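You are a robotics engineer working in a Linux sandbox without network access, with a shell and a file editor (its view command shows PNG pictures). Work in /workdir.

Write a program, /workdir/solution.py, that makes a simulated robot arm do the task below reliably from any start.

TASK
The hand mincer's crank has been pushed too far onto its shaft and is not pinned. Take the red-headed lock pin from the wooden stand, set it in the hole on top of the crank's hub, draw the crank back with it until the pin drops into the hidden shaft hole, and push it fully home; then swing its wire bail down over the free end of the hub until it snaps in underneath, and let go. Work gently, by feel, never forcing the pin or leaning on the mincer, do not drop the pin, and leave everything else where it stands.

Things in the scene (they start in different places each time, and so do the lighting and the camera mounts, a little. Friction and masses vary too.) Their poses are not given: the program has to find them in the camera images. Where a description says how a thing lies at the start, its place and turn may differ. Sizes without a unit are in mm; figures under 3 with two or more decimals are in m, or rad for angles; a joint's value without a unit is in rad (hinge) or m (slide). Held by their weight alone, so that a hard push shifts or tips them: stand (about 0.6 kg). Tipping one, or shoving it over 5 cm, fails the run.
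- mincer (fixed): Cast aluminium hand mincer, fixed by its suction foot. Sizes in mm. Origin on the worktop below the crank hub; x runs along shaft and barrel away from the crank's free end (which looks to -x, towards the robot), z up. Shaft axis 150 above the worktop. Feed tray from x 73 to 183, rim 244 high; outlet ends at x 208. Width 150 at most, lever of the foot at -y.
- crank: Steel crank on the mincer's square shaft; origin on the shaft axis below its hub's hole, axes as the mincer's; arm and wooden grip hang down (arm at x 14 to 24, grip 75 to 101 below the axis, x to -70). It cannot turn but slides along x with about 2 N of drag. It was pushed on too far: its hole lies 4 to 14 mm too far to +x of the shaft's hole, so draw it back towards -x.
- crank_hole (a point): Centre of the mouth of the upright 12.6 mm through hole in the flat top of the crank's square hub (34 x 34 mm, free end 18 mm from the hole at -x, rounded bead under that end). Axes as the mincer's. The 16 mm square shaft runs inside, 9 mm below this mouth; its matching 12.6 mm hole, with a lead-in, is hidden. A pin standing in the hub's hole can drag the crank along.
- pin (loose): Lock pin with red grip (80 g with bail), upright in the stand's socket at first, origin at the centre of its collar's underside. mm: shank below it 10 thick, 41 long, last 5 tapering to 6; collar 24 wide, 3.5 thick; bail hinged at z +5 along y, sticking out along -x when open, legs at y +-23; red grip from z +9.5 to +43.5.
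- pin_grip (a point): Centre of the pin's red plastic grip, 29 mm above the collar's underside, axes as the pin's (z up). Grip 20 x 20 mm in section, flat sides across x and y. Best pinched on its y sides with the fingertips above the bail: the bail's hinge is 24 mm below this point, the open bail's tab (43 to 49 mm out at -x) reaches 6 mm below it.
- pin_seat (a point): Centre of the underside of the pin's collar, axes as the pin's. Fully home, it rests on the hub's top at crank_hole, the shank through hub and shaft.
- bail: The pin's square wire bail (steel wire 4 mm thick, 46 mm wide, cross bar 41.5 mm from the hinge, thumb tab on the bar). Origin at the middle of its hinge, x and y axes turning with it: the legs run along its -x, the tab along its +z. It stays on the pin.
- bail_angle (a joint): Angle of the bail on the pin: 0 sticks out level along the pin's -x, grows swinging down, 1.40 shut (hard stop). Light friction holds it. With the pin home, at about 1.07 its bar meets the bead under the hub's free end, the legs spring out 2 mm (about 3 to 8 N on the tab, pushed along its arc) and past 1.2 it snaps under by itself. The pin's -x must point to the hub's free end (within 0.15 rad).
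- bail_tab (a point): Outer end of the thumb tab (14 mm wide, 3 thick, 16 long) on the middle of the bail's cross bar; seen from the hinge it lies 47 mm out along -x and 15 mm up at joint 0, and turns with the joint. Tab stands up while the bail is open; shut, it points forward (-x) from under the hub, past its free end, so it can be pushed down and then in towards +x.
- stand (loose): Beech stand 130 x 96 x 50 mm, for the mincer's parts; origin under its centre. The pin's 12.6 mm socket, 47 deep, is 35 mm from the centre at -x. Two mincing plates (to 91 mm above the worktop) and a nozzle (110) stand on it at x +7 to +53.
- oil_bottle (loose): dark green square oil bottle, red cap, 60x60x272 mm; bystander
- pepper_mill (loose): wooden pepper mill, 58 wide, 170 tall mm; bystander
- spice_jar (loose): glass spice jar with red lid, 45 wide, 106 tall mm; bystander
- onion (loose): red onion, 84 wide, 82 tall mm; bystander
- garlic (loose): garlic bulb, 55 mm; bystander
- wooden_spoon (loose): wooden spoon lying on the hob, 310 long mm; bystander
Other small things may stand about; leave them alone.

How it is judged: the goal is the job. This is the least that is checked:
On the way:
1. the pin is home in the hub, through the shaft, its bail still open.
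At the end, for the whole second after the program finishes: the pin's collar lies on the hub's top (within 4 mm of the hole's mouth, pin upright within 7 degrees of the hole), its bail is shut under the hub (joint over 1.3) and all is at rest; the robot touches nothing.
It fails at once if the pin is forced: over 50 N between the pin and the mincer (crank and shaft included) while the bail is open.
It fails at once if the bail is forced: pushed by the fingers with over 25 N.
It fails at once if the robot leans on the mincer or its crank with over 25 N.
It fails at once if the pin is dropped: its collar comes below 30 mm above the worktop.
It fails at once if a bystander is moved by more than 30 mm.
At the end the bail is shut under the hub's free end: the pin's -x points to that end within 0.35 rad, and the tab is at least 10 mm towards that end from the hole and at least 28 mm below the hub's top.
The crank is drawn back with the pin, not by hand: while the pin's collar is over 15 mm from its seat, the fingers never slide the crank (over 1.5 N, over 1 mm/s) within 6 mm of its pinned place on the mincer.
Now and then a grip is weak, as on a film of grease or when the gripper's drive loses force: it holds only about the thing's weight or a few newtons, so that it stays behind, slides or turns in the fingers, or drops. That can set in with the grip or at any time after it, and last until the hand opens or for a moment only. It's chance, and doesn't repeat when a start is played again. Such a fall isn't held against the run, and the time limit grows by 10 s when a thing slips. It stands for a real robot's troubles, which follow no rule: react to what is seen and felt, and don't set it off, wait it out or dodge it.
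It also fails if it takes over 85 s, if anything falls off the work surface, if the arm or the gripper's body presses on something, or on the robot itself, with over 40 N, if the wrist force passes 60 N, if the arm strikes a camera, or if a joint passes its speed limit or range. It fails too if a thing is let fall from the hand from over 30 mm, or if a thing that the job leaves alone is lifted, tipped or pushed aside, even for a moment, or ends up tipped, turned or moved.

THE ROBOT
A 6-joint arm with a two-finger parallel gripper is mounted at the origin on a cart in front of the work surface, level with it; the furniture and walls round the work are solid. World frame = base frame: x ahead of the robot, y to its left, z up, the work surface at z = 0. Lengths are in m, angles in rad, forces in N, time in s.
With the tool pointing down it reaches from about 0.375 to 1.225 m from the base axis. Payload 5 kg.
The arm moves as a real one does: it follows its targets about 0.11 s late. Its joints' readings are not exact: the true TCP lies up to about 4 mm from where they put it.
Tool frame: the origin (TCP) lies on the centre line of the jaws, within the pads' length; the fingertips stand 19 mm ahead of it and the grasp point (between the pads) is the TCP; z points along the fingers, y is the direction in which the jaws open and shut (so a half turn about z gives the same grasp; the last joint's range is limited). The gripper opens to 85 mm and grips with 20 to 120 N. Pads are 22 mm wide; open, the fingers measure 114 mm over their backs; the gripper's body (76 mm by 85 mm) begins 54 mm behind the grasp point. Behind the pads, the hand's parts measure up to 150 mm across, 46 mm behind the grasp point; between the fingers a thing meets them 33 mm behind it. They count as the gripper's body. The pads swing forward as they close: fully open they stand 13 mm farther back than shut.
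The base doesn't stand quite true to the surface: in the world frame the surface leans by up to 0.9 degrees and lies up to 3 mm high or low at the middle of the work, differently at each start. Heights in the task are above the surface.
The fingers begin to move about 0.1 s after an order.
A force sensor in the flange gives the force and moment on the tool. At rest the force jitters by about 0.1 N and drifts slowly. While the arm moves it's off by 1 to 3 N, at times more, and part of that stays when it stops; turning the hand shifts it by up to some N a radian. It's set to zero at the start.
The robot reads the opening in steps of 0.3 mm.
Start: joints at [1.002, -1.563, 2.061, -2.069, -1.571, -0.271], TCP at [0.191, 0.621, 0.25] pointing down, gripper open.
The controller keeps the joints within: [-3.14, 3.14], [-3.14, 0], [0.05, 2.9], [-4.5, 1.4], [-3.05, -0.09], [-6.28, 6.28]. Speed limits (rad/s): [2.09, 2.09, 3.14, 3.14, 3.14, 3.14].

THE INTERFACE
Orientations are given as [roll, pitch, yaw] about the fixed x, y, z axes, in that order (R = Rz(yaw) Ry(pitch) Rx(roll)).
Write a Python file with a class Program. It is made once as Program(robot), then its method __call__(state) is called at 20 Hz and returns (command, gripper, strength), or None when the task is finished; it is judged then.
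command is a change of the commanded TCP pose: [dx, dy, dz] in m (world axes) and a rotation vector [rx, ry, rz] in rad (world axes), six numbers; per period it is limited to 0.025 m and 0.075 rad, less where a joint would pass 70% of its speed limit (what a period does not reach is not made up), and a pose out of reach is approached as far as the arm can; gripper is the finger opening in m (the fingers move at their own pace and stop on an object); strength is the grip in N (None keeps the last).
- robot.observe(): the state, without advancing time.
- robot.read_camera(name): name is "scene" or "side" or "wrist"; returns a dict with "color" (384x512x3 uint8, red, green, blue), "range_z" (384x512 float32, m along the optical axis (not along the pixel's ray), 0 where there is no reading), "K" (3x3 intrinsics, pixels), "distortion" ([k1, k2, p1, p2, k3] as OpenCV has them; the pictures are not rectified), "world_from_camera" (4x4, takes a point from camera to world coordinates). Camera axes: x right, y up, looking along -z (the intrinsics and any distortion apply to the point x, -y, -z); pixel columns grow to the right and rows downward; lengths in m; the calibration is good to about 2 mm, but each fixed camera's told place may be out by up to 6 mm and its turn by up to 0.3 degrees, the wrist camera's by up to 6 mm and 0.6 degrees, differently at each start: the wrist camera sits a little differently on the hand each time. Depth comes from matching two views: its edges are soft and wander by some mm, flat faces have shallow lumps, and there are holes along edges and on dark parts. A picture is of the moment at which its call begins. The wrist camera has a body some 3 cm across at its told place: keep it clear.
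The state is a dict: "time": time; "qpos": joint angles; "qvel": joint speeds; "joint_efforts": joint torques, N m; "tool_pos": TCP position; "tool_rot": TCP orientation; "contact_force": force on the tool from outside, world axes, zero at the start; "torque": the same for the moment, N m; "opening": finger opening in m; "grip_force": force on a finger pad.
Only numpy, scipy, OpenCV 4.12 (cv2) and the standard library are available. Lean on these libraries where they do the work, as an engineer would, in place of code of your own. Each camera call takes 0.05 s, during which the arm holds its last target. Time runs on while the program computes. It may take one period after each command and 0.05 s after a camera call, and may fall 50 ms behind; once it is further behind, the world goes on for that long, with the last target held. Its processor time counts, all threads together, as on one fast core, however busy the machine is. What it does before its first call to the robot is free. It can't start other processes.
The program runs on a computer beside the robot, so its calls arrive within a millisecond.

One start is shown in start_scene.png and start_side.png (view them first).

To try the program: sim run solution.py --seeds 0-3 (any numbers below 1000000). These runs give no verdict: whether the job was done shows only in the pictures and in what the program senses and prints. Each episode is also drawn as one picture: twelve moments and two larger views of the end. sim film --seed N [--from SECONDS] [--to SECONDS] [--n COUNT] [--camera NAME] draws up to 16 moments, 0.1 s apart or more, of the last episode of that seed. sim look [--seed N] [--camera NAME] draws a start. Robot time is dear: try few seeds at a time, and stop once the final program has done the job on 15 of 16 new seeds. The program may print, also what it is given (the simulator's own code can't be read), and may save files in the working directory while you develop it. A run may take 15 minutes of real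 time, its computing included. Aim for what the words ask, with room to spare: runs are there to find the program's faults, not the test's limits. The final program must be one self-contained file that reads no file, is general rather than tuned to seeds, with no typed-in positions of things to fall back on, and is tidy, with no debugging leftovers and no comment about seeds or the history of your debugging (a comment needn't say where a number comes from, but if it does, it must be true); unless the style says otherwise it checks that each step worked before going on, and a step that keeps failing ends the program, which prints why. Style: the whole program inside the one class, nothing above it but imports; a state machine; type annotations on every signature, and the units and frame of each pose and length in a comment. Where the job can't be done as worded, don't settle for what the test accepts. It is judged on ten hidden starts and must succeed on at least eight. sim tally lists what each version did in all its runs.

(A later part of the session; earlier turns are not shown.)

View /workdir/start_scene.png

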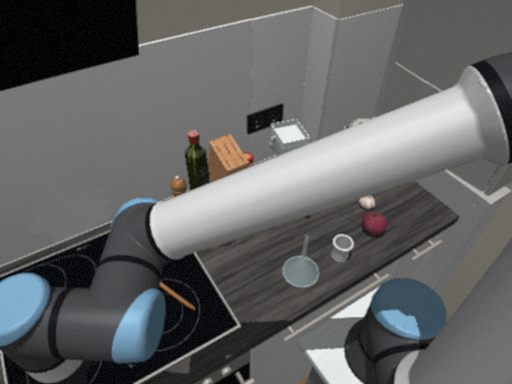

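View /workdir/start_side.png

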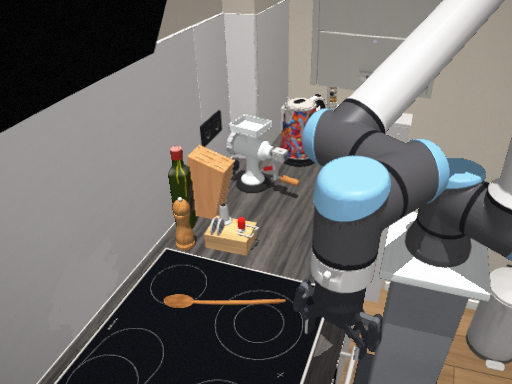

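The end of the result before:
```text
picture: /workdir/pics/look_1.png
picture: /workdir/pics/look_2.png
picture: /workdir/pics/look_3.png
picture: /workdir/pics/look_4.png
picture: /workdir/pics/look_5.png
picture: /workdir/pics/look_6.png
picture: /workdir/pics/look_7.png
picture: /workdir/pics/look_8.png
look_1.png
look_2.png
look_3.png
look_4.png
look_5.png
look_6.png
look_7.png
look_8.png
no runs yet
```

```bash
cd /workdir; python3 -c "
import cv2,numpy as np
im=[cv2.imread(f'pics/look_{i}.png') for i in range(1,9)]
print([i.shape for i in im])
im=[cv2.resize(i,(512,384)) for i in im]+[np.zeros((384,512,3),np.uint8)]
cv2.imwrite('m.png',np.vstack([np.hstack(im[i:i+3]) for i in (0,3,6)]))"
```

View /workdir/m.png

```text
[(384, 512, 3), (384, 512, 3), (384, 512, 3), (384, 512, 3), (384, 512, 3), (384, 512, 3), (384, 512, 3), (384, 512, 3)]
```

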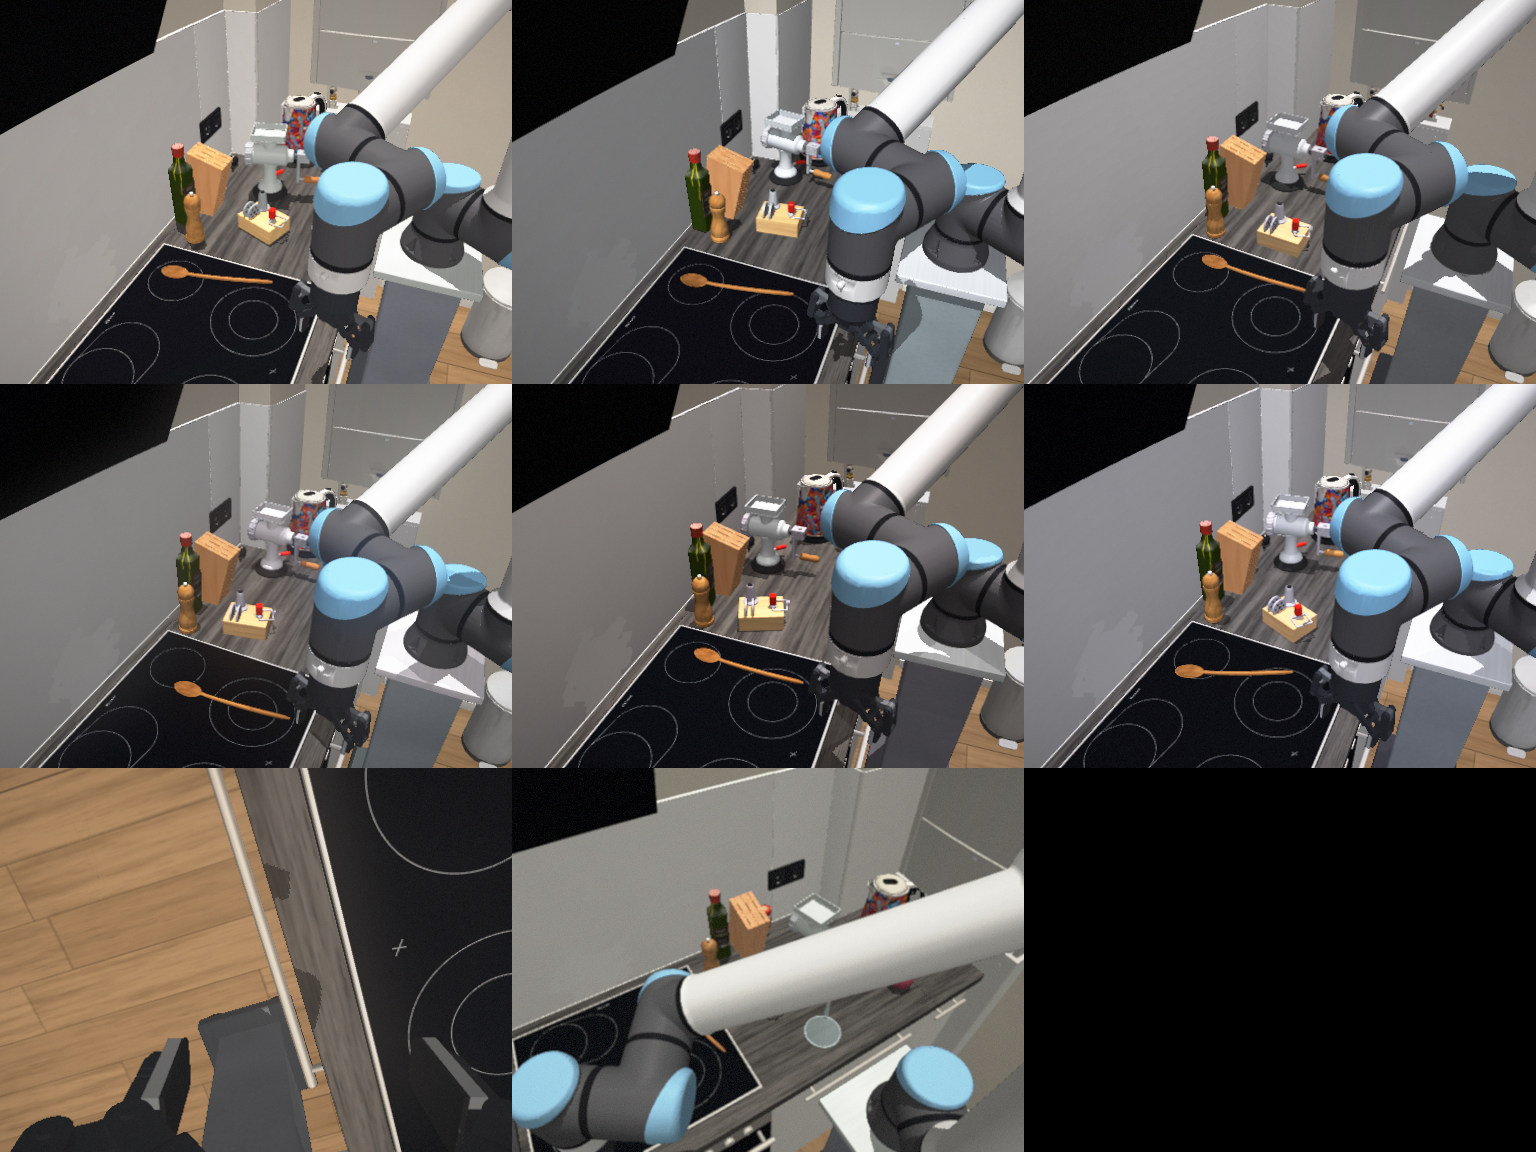

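```bash
cd /workdir; mkdir -p d; cat > p0.py <<'E'
import numpy as np, pickle, time
class Program:
    def __init__(s, robot):
        s.r=robot
    def __call__(s, st):
        print(st)
        out={'st':st}
        for n in ('scene','side','wrist'):
            c=s.r.read_camera(n); out[n]=c
            print(n,c['K'],c['distortion'],c['world_from_camera'], c.keys())
        pickle.dump(out,open('/workdir/d/p0.pkl','wb'))
        return None
E
time sim run p0.py --seeds 0; ls d
```

```text
seed 0: ran (1.45 s)
  peaks (forces smoothed over 0.04 s; joint_speed as a share of its limit): {'wrist_N': 0.03, 'joint_speed': 0.0}
  printed:
    {'time': 0.0, 'qpos': array([ 1.0019944 , -1.56330286,  2.06121041, -2.06879799, -1.57080055,
           -0.27101456]), 'qvel': array([ 0.00057085, -0.0002867 , -0.00062705, -0.00040478, -0.00048652,
           -0.00010842]), 'joint_efforts': array([ 1.95466813e-02, -4.26643174e+01, -4.13033634e+01, -4.11952381e+00,
           -1.81330598e-02,  2.30197870e-03]), 'tool_pos': array([0.19073217, 0.62139874, 0.25034123]), 'tool_rot': array([ 3.14156339e+00, -8.95482585e-05,  1.27300896e+00]), 'contact_force': array([0., 0., 0.]), 'torque': array([-3.11766288e-05, -4.38665128e-04,  2.65353098e-04]), 'grip_force': 0.0, 'opening': 0.085408}
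    scene [[382.6745699    0.         253.05185088]
     [  0.         382.6745699  189.70909498]
     [  0.           0.           1.        ]] [-0.05377212  0.          0.          0.          0.        ] [[-0.55545795  0.61659952 -0.55791711 -0.12824924]
     [-0.83113204 -0.43280687  0.34913858  0.45327446]
     [-0.02619168  0.65763459  0.75288163  0.99914076]
     [ 0.          0.          0.          1.        ]] dict_keys(['color', 'range_z', 'K', 'distortion', 'world_from_camera'])
    side [[434.99851162   0.         260.02393951]
     [  0.         434.99851162 188.79073052]
     [  0.           0.           1.        ]] [-0.11627806  0.          0.          0.          0.        ] [[-0.92730086  0.19401854 -0.32010925  0.11100489]
     [-0.37401922 -0.51436031  0.77171438  1.07506413]
     [-0.0149246   0.83533842  0.54953342  0.85280591]
     [ 0.          0.          0.          1.        ]] dict_keys(['color', 'range_z', 'K', 'distortion', 'world_from_camera'])
    wrist [[379.35881043   0.         260.42353382]
     [  0.         379.35881043 190.59958882]
     [  0.           0.           1.        ]] [0.01924667 0.         0.         0.         0.        ] [[ 9.55765822e-01  2.79814634e-01  9.06391988e-02  1.95639339e-01]
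     [-2.94127715e-01  9.08450939e-01  2.96994576e-01  7.03745383e-01]
     [ 7.62163327e-04 -3.10516766e-01  9.50567598e-01  3.73041348e-01]
     [ 0.00000000e+00  0.00000000e+00  0.00000000e+00  1.00000000e+00]] dict_keys(['color', 'range_z', 'K', 'distortion', 'world_from_camera'])
1 run
p0.pkl

real	0m17.199s
user	0m0.051s
sys	0m0.053s
```

```bash
cd /workdir; cat > u.py <<'E'
import numpy as np, cv2, pickle
from scipy.spatial.transform import Rotation as Rot
np.set_printoptions(precision=4,suppress=True,linewidth=160)
def cloud(c):
    h,w=c['range_z'].shape
    uv=np.stack(np.meshgrid(np.arange(w),np.arange(h)),-1).reshape(-1,1,2).astype(np.float32)
    n=cv2.undistortPoints(uv,c['K'],np.asarray(c['distortion'])).reshape(h,w,2)
    z=c['range_z']
    p=np.stack([n[...,0]*z,-n[...,1]*z,-z],-1)
    T=c['world_from_camera']
    return p@T[:3,:3].T+T[:3,3]
def ortho(P,C,x0,x1,y0,y1,res,ax=(0,1,2),sz=1,sg=1):
    a,b,d=ax
    m=(P[:,a]>x0)&(P[:,a]<x1)&(P[:,b]>y0)&(P[:,b]<y1)
    P=P[m];C=C[m];o=np.argsort(sg*P[:,d]);P=P[o];C=C[o]
    im=np.zeros((int((y1-y0)/res)+1+sz,int((x1-x0)/res)+1+sz,3),np.uint8);im[:]=(60,0,60)
    for i in range(sz):
      for j in range(sz):
        im[((y1-P[:,b])/res).astype(int)+i,((P[:,a]-x0)/res).astype(int)+j]=C[:,::-1]
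    return im
def TT(st):
    T=np.eye(4);T[:3,:3]=Rot.from_euler('xyz',st['tool_rot']).as_matrix();T[:3,3]=st['tool_pos'];return T
E
python3 -c "
from u import *
o=pickle.load(open('d/p0.pkl','rb'))
print(np.linalg.inv(TT(o['st']))@o['wrist']['world_from_camera'])
P=[];C=[]
for n in('side','scene'):
    c=o[n];p=cloud(c);m=(c['range_z']>0)&(p[...,2]<.33)&(p[...,2]>-.05);P.append(p[m]);C.append(c['color'][m])
P=np.vstack(P);C=np.vstack(C)
im=ortho(P,C,0,1.1,-.7,.8,.0015,sz=3)
for x in np.arange(0,1.1,.1): cv2.putText(im,'%.1f'%x,(int(x/.0015),990),0,.4,(0,255,255))
for y in np.arange(-.7,.8,.1): cv2.putText(im,'%.1f'%y,(0,int((.8-y)/.0015)),0,.4,(0,255,255))
cv2.imwrite('m.png',im)
for n in('side','scene'):
  p=cloud(o[n]);g=o[n]['color'].sum(-1)
  for uv in [(50,40),(100,30),(120,50),(120,200),(140,60),(200,80)]: print(n,uv,p[uv[1],uv[0]],o[n]['range_z'][uv[1],uv[0]])
d=o['wrist']['range_z'];print(d[d>0].min())
"
```

View /workdir/m.png

```text
[[-0.0008  0.9505  0.3106  0.0802]
 [ 1.      0.0009 -0.0005 -0.0195]
 [-0.0007  0.3106 -0.9505 -0.1227]
 [ 0.      0.      0.      1.    ]]
side (50, 40) [0.6404 0.602  0.7029] 0.6169118
side (100, 30) [0.6424 0.4886 0.6902] 0.7120921
side (120, 50) [0.667  0.4169 0.6342] 0.80596554
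side (120, 200) [0.7976 0.3673 0.2228] 1.1121867
side (140, 60) [0.111  1.0751 0.8528] 0.0
side (200, 80) [ 0.7976 -0.0954  0.3892] 1.37787
scene (50, 40) [0.6558 0.4033 0.6629] 0.70799804
scene (100, 30) [0.672  0.3046 0.6455] 0.7646837
scene (120, 50) [0.7952 0.2499 0.5289] 0.9403019
scene (120, 200) [0.7904 0.3952 0.0482] 1.2487967
scene (140, 60) [0.7931 0.2078 0.4872] 0.9851637
scene (200, 80) [0.7898 0.049  0.3672] 1.1290959
0.08213798
```

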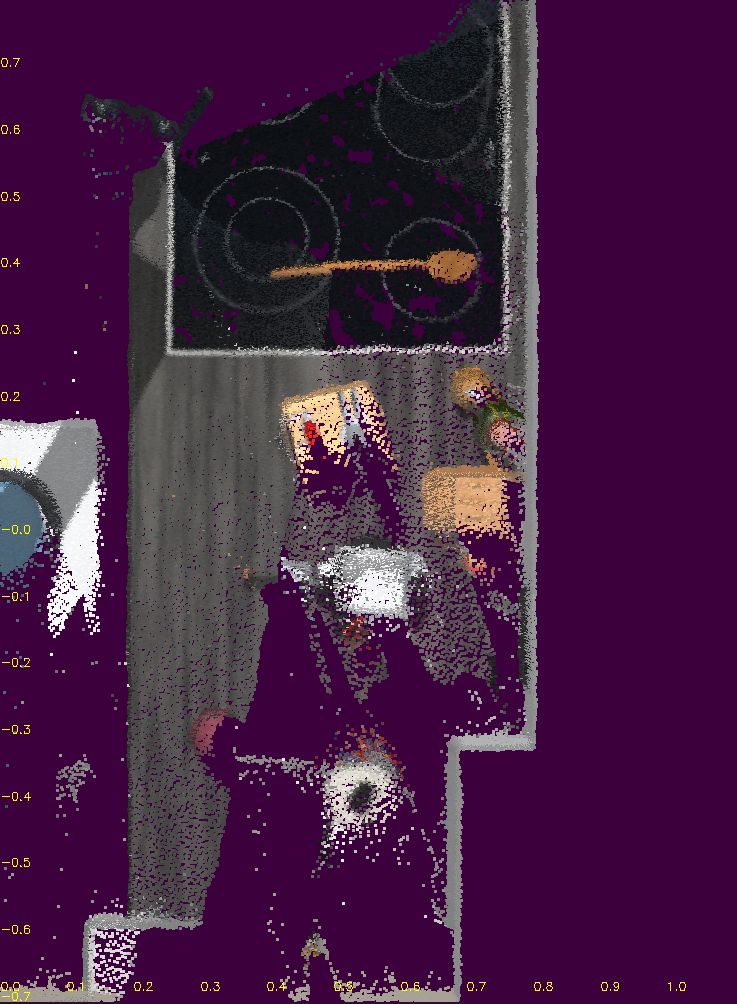

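```bash
cd /workdir; cat > p1.py <<'E'
import numpy as np, pickle
from scipy.spatial.transform import Rotation as Rot
class Program:
    def __init__(s, robot):
        s.r=robot; s.g=None; s.log=[]; s.pics=[]; s.op=0.085
    def __call__(s, st):
        s.st=st
        if s.g is None:
            s.p=st['tool_pos'].copy(); s.R=Rot.from_euler('xyz',st['tool_rot']); s.g=s.run()
        s.log.append((st,s.p.copy(),s.R.as_rotvec()))
        try: c=next(s.g)
        except StopIteration:
            pickle.dump((s.log,s.pics),open('/workdir/d/p1.pkl','wb')); return None
        return c,s.op,40
    def move(s,p,yaw,v=0.25,tilt=0):
        R=Rot.from_euler('z',yaw)*Rot.from_euler('y',-tilt)*Rot.from_euler('x',np.pi)
        p=np.array(p);d=p-s.p;w=(R*s.R.inv()).as_rotvec()
        n=int(max(np.linalg.norm(d)/v,np.linalg.norm(w)/0.8,0.3)*1.5*20)
        u=np.linspace(0,1,n+1);u=3*u*u-2*u**3
        for k in np.diff(u):
            s.p=s.p+d*k;s.R=Rot.from_rotvec(w*k)*s.R
            yield np.r_[d*k,w*k]
        for i in range(8): yield np.zeros(6)
        print(s.st['time'],s.st['tool_pos']-s.p,s.st['qpos'].round(2),s.st['contact_force'].round(2))
    def snap(s,names=('wrist',)):
        s.pics.append((s.st,{n:s.r.read_camera(n) for n in names}))
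        yield np.zeros(6)
    def run(s):
        yield from s.move([.45,.147,.30],0.0); yield from s.snap(('wrist','side','scene'))
        yield from s.move([.45,.147,.20],0.2); yield from s.snap()
        yield from s.move([.45,.147,.14],0.2); yield from s.snap(('wrist','side','scene'))
        yield from s.move([.45,.147,.30],0.0)
        yield from s.move([.42,-.06,.30],0.0); yield from s.snap(('wrist','side','scene'))
        yield from s.move([.42,-.06,.24],0.0); yield from s.snap()
        yield from s.move([.42,-.06,.21],0.0); yield from s.snap(('wrist','side','scene'))
        s.op=0.0
        yield from s.move([.42,-.06,.24],0.0,v=0.02); yield from s.snap(('wrist','side','scene'))
        yield from s.move([.42,-.06,.23],0.0,v=0.005)
        yield from s.move([.41,-.06,.23],0.0,v=0.005)
        yield from s.move([.38,-.06,.22],0.0,tilt=0.26); yield from s.snap(('wrist','side','scene'))
E
time sim run p1.py --seeds 0; python3 -c "
from u import *
log,pics=pickle.load(open('d/p1.pkl','rb'))
im=[c['color'][...,::-1] for st,p in pics for n,c in p.items() if n=='wrist']+[pics[7][1]['side']['color'][...,::-1]]
cv2.imwrite('m.png',np.vstack([np.hstack(im[i:i+3]) for i in (0,3,6)]))
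im=[pics[i][1][n]['color'][...,::-1] for n in ('side','scene') for i in (2,5,7)]
cv2.imwrite('m2.png',np.vstack([np.hstack(im[i:i+3]) for i in (0,3)]))"
```

View /workdir/m.png

View /workdir/m2.png

```text
seed 0: ran (23.23 s, 0.08 s of it while the program computed)
  peaks (forces smoothed over 0.04 s; joint_speed as a share of its limit): {'wrist_N': 1.83, 'joint_speed': 0.36}
  printed:
    3.65 [2.04350289e-06 1.45729564e-06 7.34165958e-06] [-0.06 -1.94  2.26 -1.89 -1.57 -0.06] [ 7.97 -8.54  0.08]
    4.8 [-6.70917875e-06  5.97835619e-06 -1.73243790e-07] [-0.06 -1.84  2.4  -2.12 -1.57 -0.26] [ 8.06 -6.93  0.21]
    5.75 [-8.32696237e-06  1.23293468e-05  3.55553918e-06] [-0.06 -1.76  2.47 -2.28 -1.57 -0.26] [ 8.1  -7.25  0.  ]
    7.3 [ 1.52035163e-06  9.00765395e-06 -4.65772802e-07] [-0.06 -1.94  2.26 -1.89 -1.57 -0.06] [ 8.56 -8.96 -0.63]
    8.95 [-2.31172223e-06  3.93920565e-06 -3.02529712e-06] [-0.56 -2.05  2.32 -1.84 -1.57 -0.56] [ 8.28 -8.47 -0.02]
    10.0 [-7.22333936e-06  1.24043567e-05  5.58262961e-06] [-0.56 -2.    2.41 -1.98 -1.57 -0.56] [ 8.72 -9.49  0.46]
    10.95 [3.97077478e-06 6.25248491e-06 7.30517114e-06] [-0.56 -1.97  2.45 -2.05 -1.57 -0.56] [ 8.52 -9.1   0.59]
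    13.8 [-3.70266742e-06  6.59468572e-06  5.88900634e-07] [-0.56 -2.    2.41 -1.98 -1.57 -0.56] [ 7.87 -9.27 -0.49]
    17.4 [-3.08373912e-06  3.38713884e-06  3.48870753e-06] [-0.56 -1.99  2.43 -2.   -1.57 -0.56] [ 8.13 -9.15  0.52]
    20.8 [-5.14685406e-06  1.34455472e-05 -3.24005294e-06] [-0.58 -2.02  2.44 -1.99 -1.57 -0.58] [ 9.31 -9.14 -0.05]
    21.65 [-1.16331985e-05 -2.14003682e-06  3.75995635e-06] [-0.77 -2.26  2.61 -2.1  -1.39 -0.76] [ 9.05 -8.45  2.76]
seed 0 drawn, picture: /workdir/pics/film_2_0.png
1 run

real	1m29.319s
user	0m0.044s
sys	0m0.017s
```

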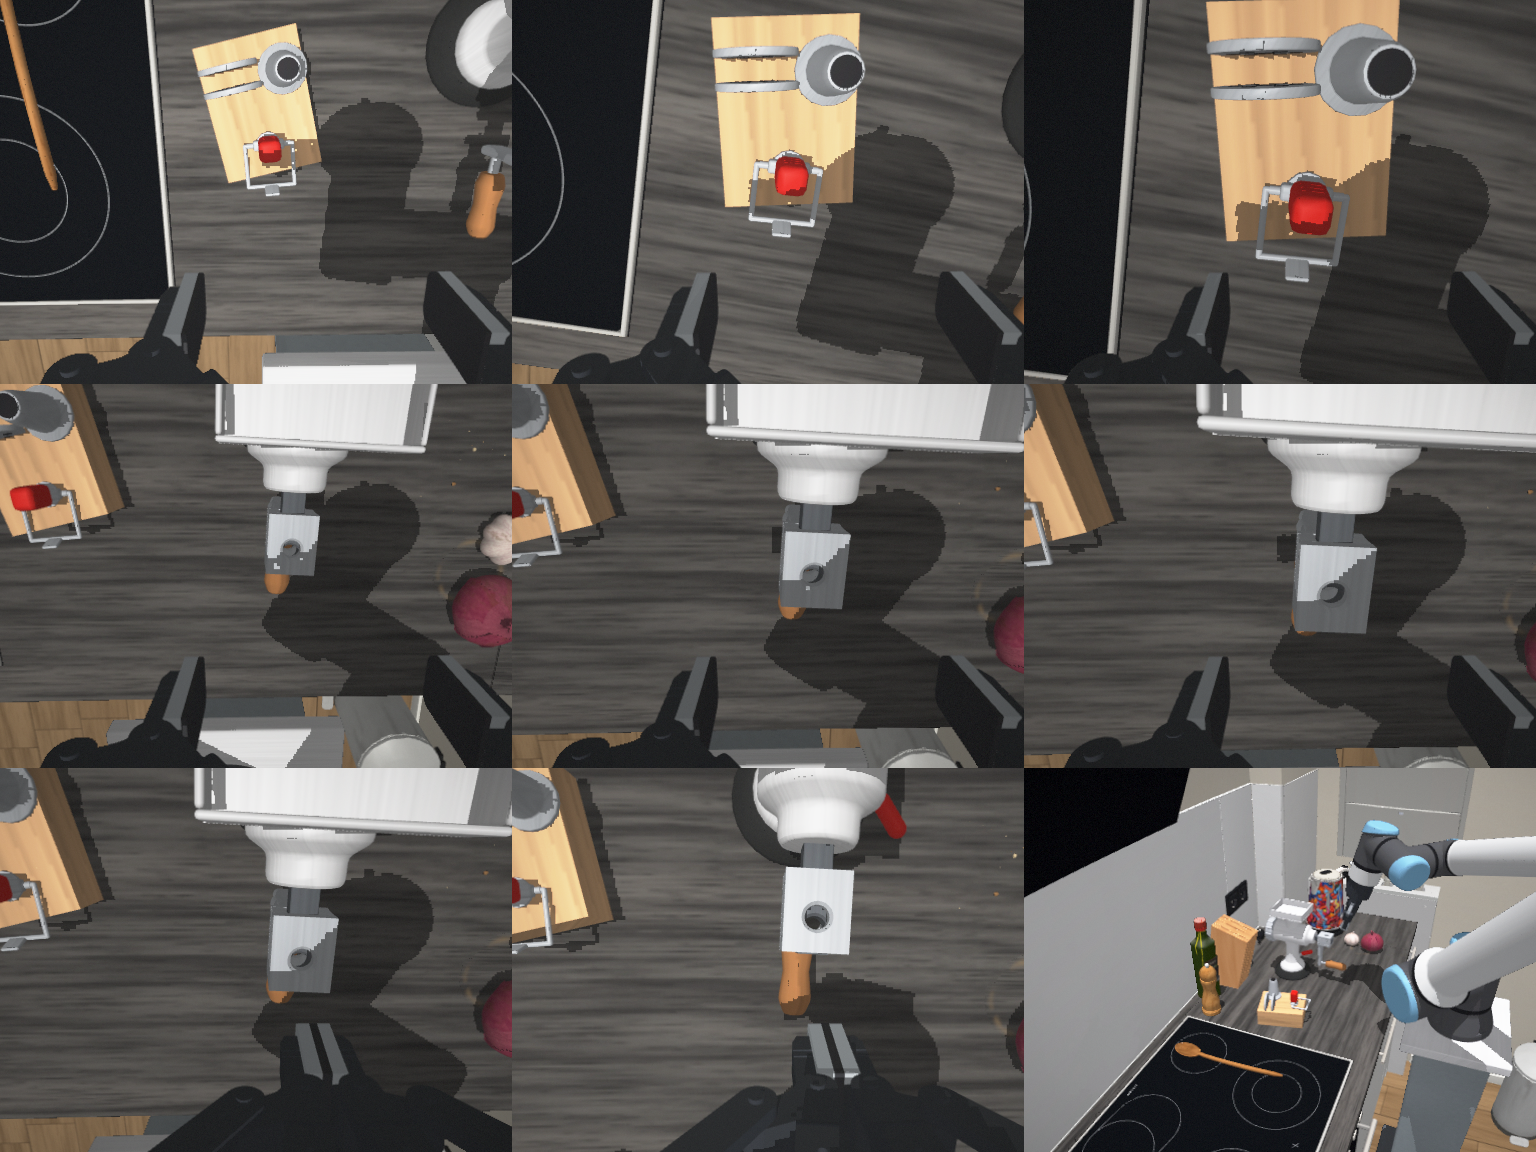

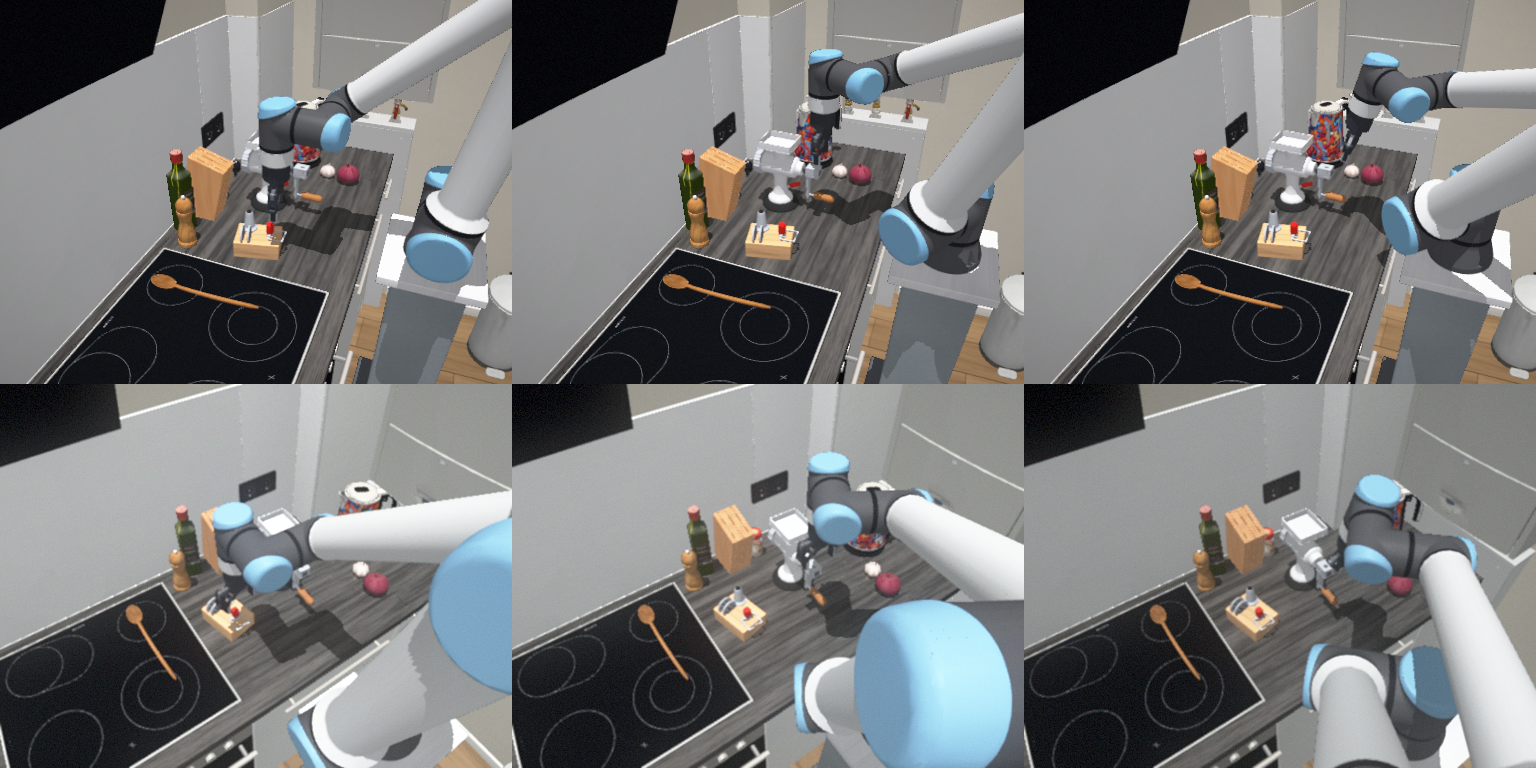

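```bash
cd /workdir; cat >> u.py <<'E'
def plot(t,series,fn,W=1500,H=220):
    rows=[]
    cols=[(0,0,220),(0,150,0),(220,0,0),(0,0,0),(0,160,200)]
    for name,Y in series:
        Y=np.asarray(Y,float).reshape(len(t),-1);im=np.full((H,W,3),255,np.uint8)
        lo,hi=Y.min(),Y.max()+1e-9
        X=((t-t[0])/(t[-1]-t[0])*(W-70)+60).astype(int)
        stp=1 if t[-1]-t[0]<35 else 2
        for s in np.arange(np.ceil(t[0]),t[-1],stp):
            x=int((s-t[0])/(t[-1]-t[0])*(W-70)+60);cv2.line(im,(x,0),(x,H),(230,230,230));cv2.putText(im,'%d'%s,(x,H-3),0,.35,(0,0,0))
        for v in np.linspace(lo,hi,5):
            y=int(H-15-(v-lo)/(hi-lo)*(H-30));cv2.line(im,(55,y),(W,y),(230,230,230));cv2.putText(im,'%.2f'%v,(0,y+3),0,.4,(0,0,0))
        for k in range(Y.shape[1]):
            cv2.polylines(im,[np.c_[X,(H-15-(Y[:,k]-lo)/(hi-lo)*(H-30)).astype(int)].astype(np.int32)],False,cols[k],1,cv2.LINE_AA)
        cv2.putText(im,name,(70,12),0,.5,(0,0,0));rows.append(im)
    cv2.imwrite(fn,np.vstack(rows))
E
python3 -c "
from u import *
log,pics=pickle.load(open('d/p1.pkl','rb'))
t=np.array([l[0]['time'] for l in log]);F=np.array([l[0]['contact_force'] for l in log]);P=np.array([l[0]['tool_pos'] for l in log]);M=np.array([l[0]['torque'] for l in log])
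m=t>3
plot(t[m],[('F',F[m]-F[m][0]),('M',M[m]-M[m][0]),('P',P[m]),('op',np.array([l[0]['opening'] for l in log])[m])],'m2.png')
ims=[];im2=[]
for i,(cx,cy,z) in [(1,(.455,.147,.075)),(2,(.455,.147,.075)),(3,(.425,-.06,.16)),(5,(.425,-.06,.16)),(7,(.425,-.06,.16))]:
    c=pics[i][1]['wrist'];p=cloud(c)
    d=np.linalg.norm(p-[cx,cy,z],axis=-1);v,u=np.unravel_index(d.argmin(),d.shape)
    sl=np.s_[v-70:v+70,u-50:u+50]
    h=cv2.applyColorMap(np.clip((p[...,2]-z+.025)/.05*255,0,255).astype(np.uint8),cv2.COLORMAP_TURBO);h[c['range_z']==0]=0
    ims.append(cv2.resize(np.vstack([c['color'][sl][...,::-1],h[sl]]),None,fx=3.5,fy=3.5,interpolation=0))
cv2.imwrite('m.png',np.hstack(ims))
"
```

View /workdir/m.png

View /workdir/m2.png

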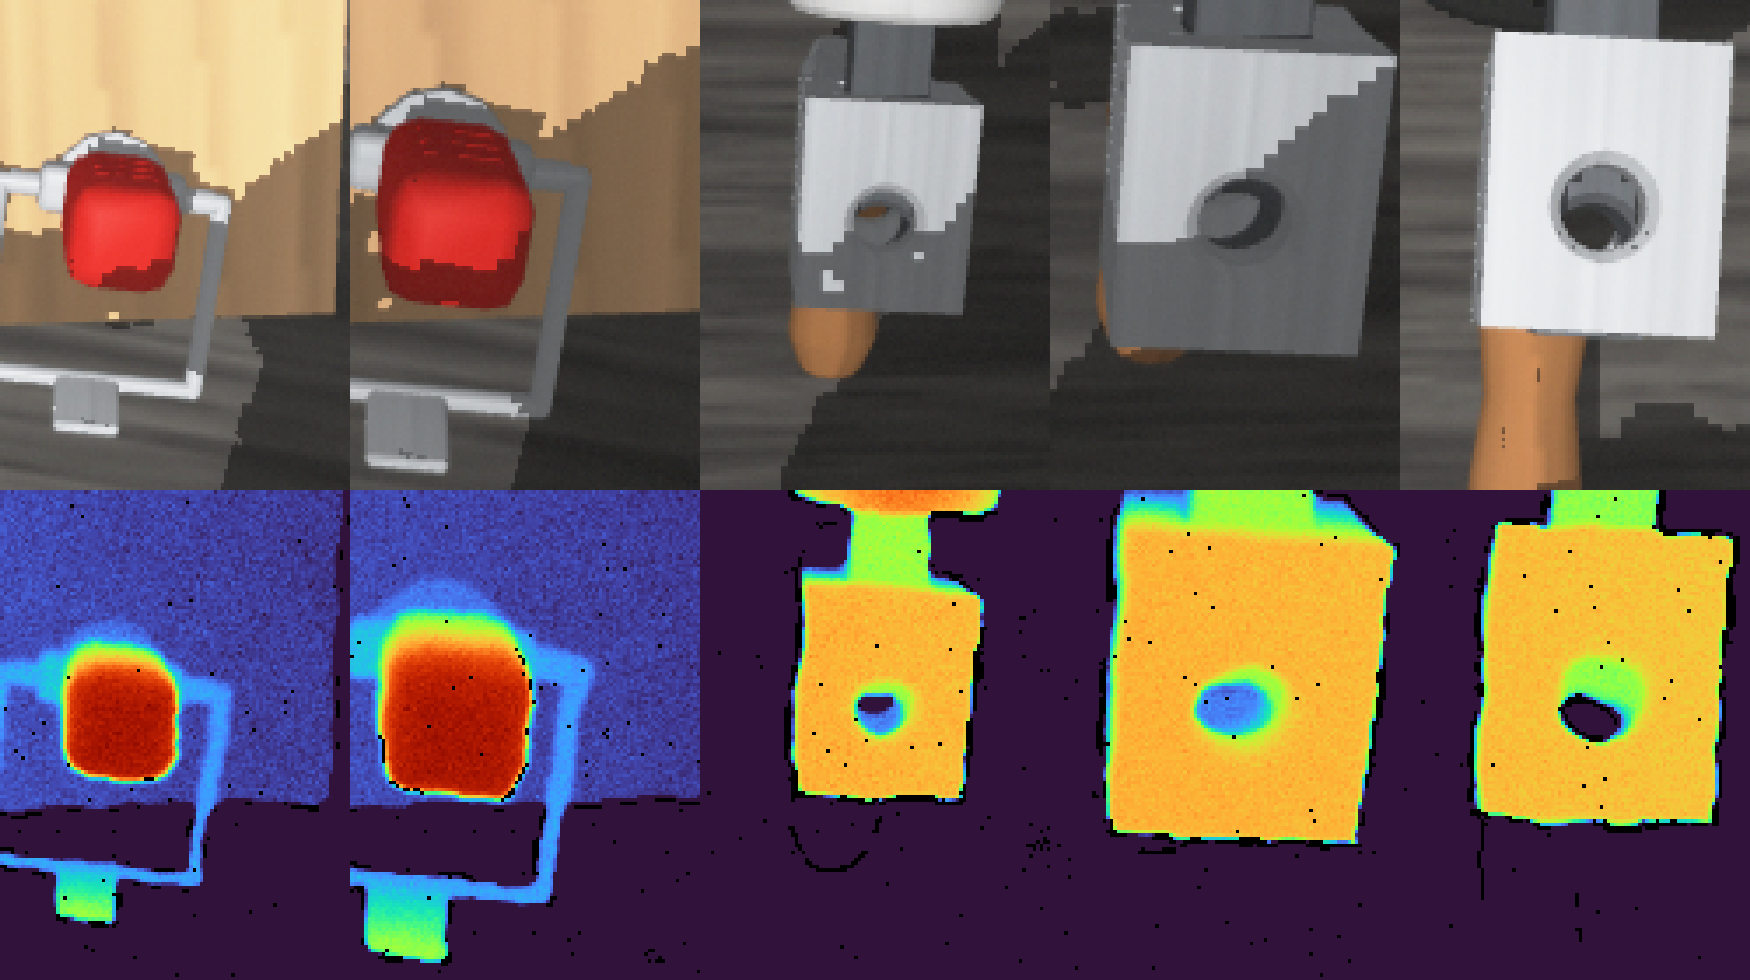

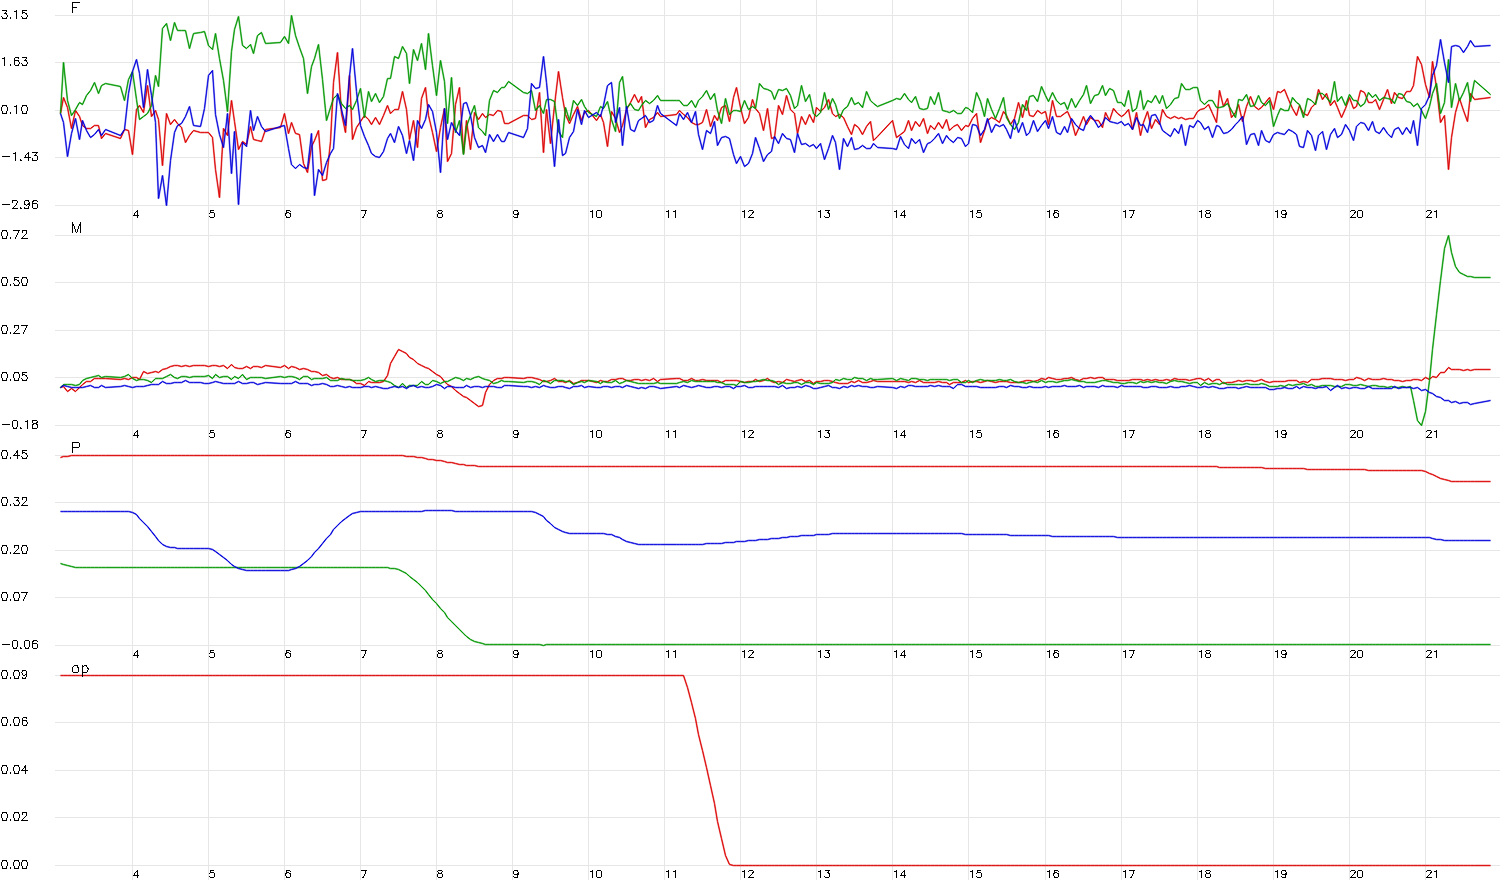

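```bash
cd /workdir; python3 -c "
from u import *
log,pics=pickle.load(open('d/p1.pkl','rb'))
rows=[]
for i in (0,6):
    st,c=pics[i][0],pics[i][1]['wrist'];p=cloud(c);T=np.linalg.inv(TT(st));print((T@c['world_from_camera'])[:3,3])
    m=c['range_z']>0;P=p[m]@T[:3,:3].T+T[:3,3];C=np.clip(c['color'][m].astype(int)*2,0,255).astype(np.uint8)
    k=(P[:,2]<.03)&(abs(P[:,0])<.03);P=P[k];C=C[k]
    rows.append(np.hstack([ortho(P,C,-.07,.07,-.04,.03,.0002,(1,2,0),2),ortho(P,C,-.03,.03,-.04,.03,.0002,(0,2,1),2)]))
    g=(C.mean(1)>120)&(P[:,2]>-.015)
    for s in (1,-1):
      q=P[g&(P[:,1]*s>0)];print(np.percentile(q,[1,10,50,90,99],axis=0)*1000)
st,c=pics[2][0],pics[2][1]['wrist'];p=cloud(c);m=c['range_z']>0;P=p[m];C=c['color'][m]
k=(abs(P[:,1]-.147)<.04)&(P[:,0]<.48)&(P[:,2]>.045);P=P[k];C=C[k]
r=np.hstack([ortho(P,C,.39,.48,.11,.18,.0002,(0,1,2),2),ortho(P,C,.39,.48,.04,.11,.0002,(0,2,1),2),ortho(P,C,.11,.18,.04,.11,.0002,(1,2,0),2)])
W=r.shape[1];cv2.imwrite('m.png',np.vstack([np.pad(x,((0,2),(0,W-x.shape[1]),(0,0)))[:, :W] for x in rows+[r]]))
for i in (0,1,2,3):
    c=pics[i][1]['wrist'];p=cloud(c);C=c['color'].astype(int);m=(c['range_z']>0)&(C[...,0]>2.2*C[...,1])&(C[...,0]>60)&(np.linalg.norm(p-[.45,.147,.08],axis=-1)<.04)
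    q=p[m];t=q[q[:,2]>np.percentile(q[:,2],95)-.002];print(i,np.median(t,0),np.median(C[m],0))
for i in (3,4,5,6,7):
    c=pics[i][1]['wrist'];p=cloud(c);m=(c['range_z']>0)&(abs(p[...,2]-.17)<.003)&(np.linalg.norm(p-[.42,-.06,.17],axis=-1)<.032)
    q=p[m];print(i,cv2.minAreaRect((q[:,:2]*1000).astype(np.float32)),np.median(q[:,2]))
"
```

View /workdir/m.png

```text
[ 0.0802 -0.0195 -0.1227]
[[ -9.353   45.7072 -14.7289]
 [  4.9213  46.2997 -13.7513]
 [  7.8648  48.5783  -7.7865]
 [  8.4186  53.4905   0.3136]
 [  8.7399  66.1464  22.3178]]
[[-28.0416 -72.877  -14.8678]
 [ -8.2709 -48.8109 -13.3868]
 [  7.89   -44.9057  -7.2304]
 [  8.4614 -42.7307   2.0237]
 [  8.9119 -42.0889  23.9153]]
[ 0.0802 -0.0195 -0.1227]
[[  1.7002   0.15   -14.5917]
 [  7.5873   3.6846 -12.5434]
 [  8.1449   5.6946  -2.5047]
 [  8.6284   7.8502  10.9817]
 [  9.058    9.7885  22.931 ]]
[[ -3.9239  -7.8568 -14.6148]
 [  5.6279  -4.7996 -12.4534]
 [  8.0569  -2.9515  -2.7032]
 [  8.5742  -0.65    10.313 ]
 [  8.8819  -0.0992  22.7008]]
Traceback (most recent call last):
  File "<string>", line 15, in <module>
    r=np.hstack([ortho(P,C,.39,.48,.11,.18,.0002,(0,1,2),2),ortho(P,C,.39,.48,.04,.11,.0002,(0,2,1),2),ortho(P,C,.11,.18,.04,.11,.0002,(1,2,0),2)])
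ValueError: all the input array dimensions except for the concatenation axis must match exactly, but along dimension 0, the array at index 0 has size 352 and the array at index 1 has size 353
```

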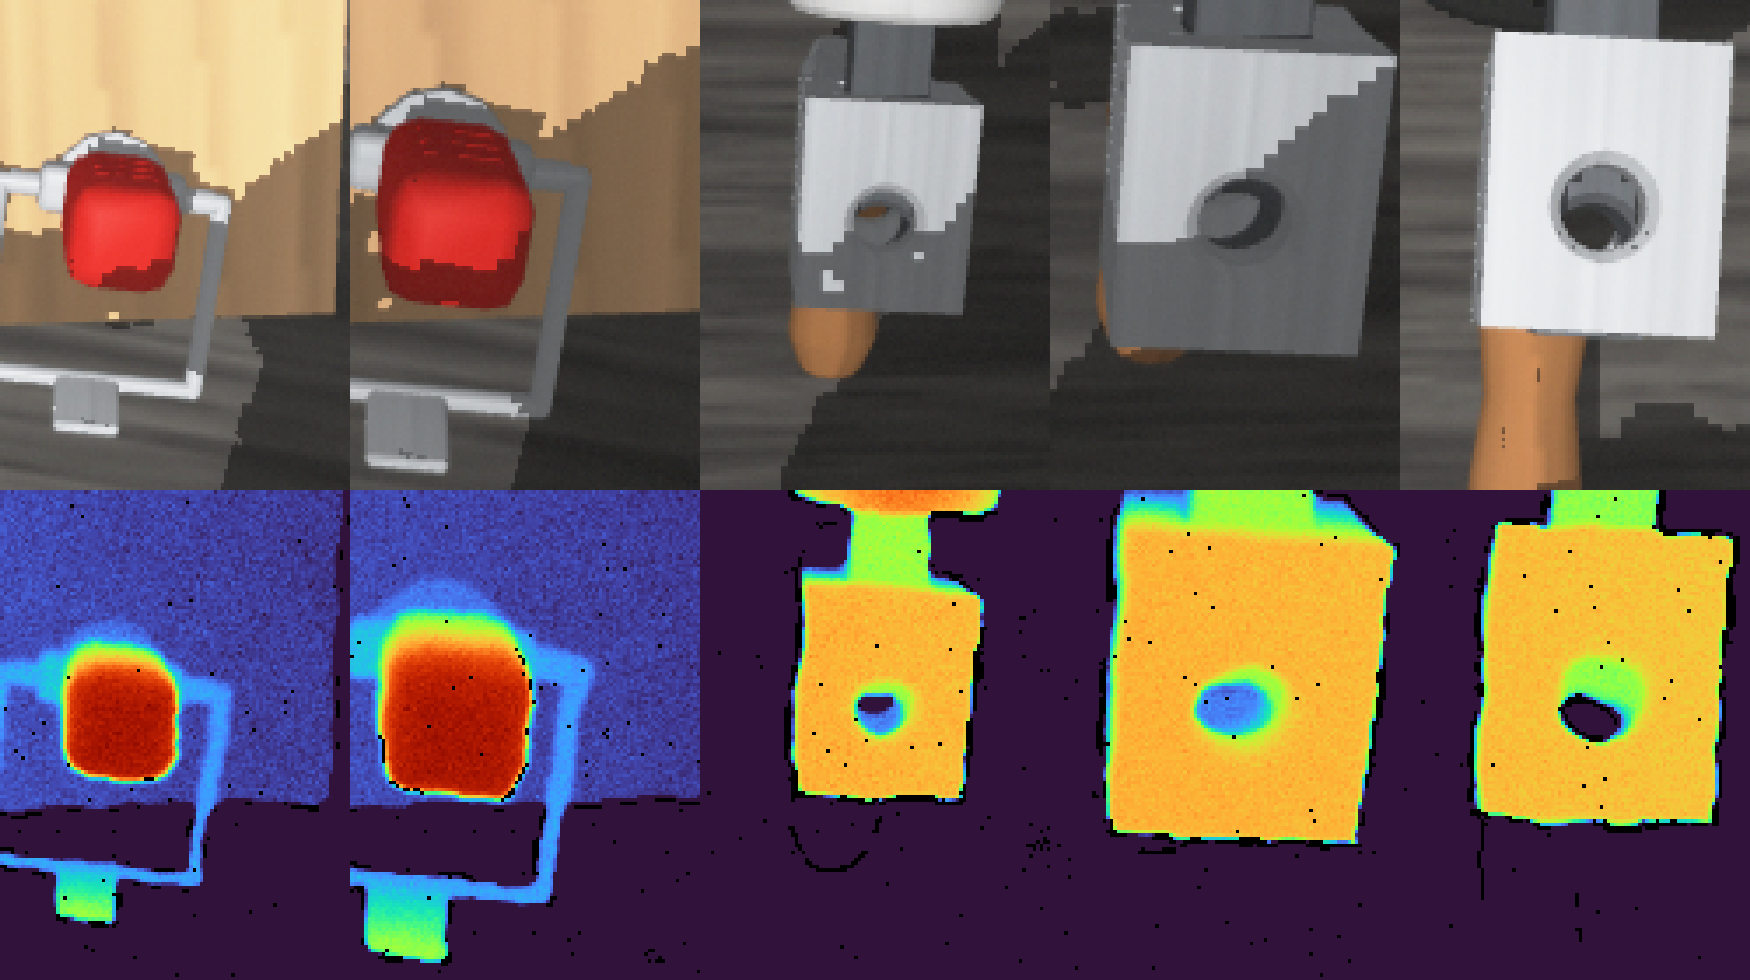

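```bash
cd /workdir; cat >> u.py <<'E'
def grid(rows):
    out=[]
    for r in rows:
        H=max(x.shape[0] for x in r);out.append(np.hstack([np.pad(x,((0,H-x.shape[0]),(0,3),(0,0))) for x in r]))
    W=max(x.shape[1] for x in out);return np.vstack([np.pad(x,((0,3),(0,W-x.shape[1]),(0,0))) for x in out])
E
python3 -c "
from u import *
log,pics=pickle.load(open('d/p1.pkl','rb'))
rows=[]
for i in (0,6):
    st,c=pics[i][0],pics[i][1]['wrist'];p=cloud(c);T=np.linalg.inv(TT(st))
    m=c['range_z']>0;P=p[m]@T[:3,:3].T+T[:3,3];C=np.clip(c['color'][m].astype(int)*2,0,255).astype(np.uint8)
    k=(P[:,2]<.03)&(abs(P[:,0])<.03);P=P[k];C=C[k]
    rows.append([ortho(P,C,-.07,.07,-.04,.03,.0002,(1,2,0),2),ortho(P,C,-.03,.03,-.04,.03,.0002,(0,2,1),2),ortho(P,C,-.06,.06,-.03,.03,.0002,(1,0,2),2)])
st,c=pics[2][0],pics[2][1]['wrist'];p=cloud(c);m=c['range_z']>0;P=p[m];C=c['color'][m]
k=(abs(P[:,1]-.147)<.04)&(P[:,0]<.48)&(P[:,2]>.045);P=P[k];C=C[k]
r=[ortho(P,C,.39,.48,.11,.18,.0002,(0,1,2),2),ortho(P,C,.39,.48,.04,.11,.0002,(0,2,1),2),ortho(P,C,.11,.18,.04,.11,.0002,(1,2,0),2)]
cv2.imwrite('m.png',grid(rows+[r]))
for i in (0,1,2,3):
    c=pics[i][1]['wrist'];p=cloud(c);C=c['color'].astype(int);m=(c['range_z']>0)&(C[...,0]>2.2*C[...,1])&(C[...,0]>60)&(np.linalg.norm(p-[.45,.147,.08],axis=-1)<.04)
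    q=p[m];t=q[q[:,2]>np.percentile(q[:,2],95)-.002];print(i,np.median(t,0),np.median(C[m],0))
for i in (3,4,5,6,7):
    c=pics[i][1]['wrist'];p=cloud(c);m=(c['range_z']>0)&(abs(p[...,2]-.17)<.003)&(np.linalg.norm(p-[.42,-.06,.17],axis=-1)<.032)
    q=p[m];print(i,cv2.minAreaRect((q[:,:2]*1000).astype(np.float32)),np.median(q[:,2]))
"
```

View /workdir/m.png

```text
0 [0.4601 0.158  0.097 ] [148.  40.  36.]
1 [0.4606 0.1571 0.097 ] [217.  48.  43.]
2 [0.4615 0.1565 0.0969] [132.  33.  30.]
3 [0.4611 0.1583 0.0998] [153.  35.  32.]
3 ((434.954833984375, -61.787017822265625), (33.41133499145508, 33.758785247802734), 88.6937026977539) 0.16879086660256293
4 ((434.83074951171875, -62.661033630371094), (33.577239990234375, 33.90599060058594), 86.91921997070312) 0.1688369356383737
5 ((434.72015380859375, -63.126426696777344), (34.149044036865234, 34.26708984375), 87.45569610595703) 0.1688436862038749
6 ((434.94476318359375, -62.687522888183594), (33.715362548828125, 33.497806549072266), 86.26480865478516) 0.16884632330993668
7 ((435.3192443847656, -62.35135269165039), (33.44810485839844, 33.0775032043457), 88.30736541748047) 0.1679457543269591
```

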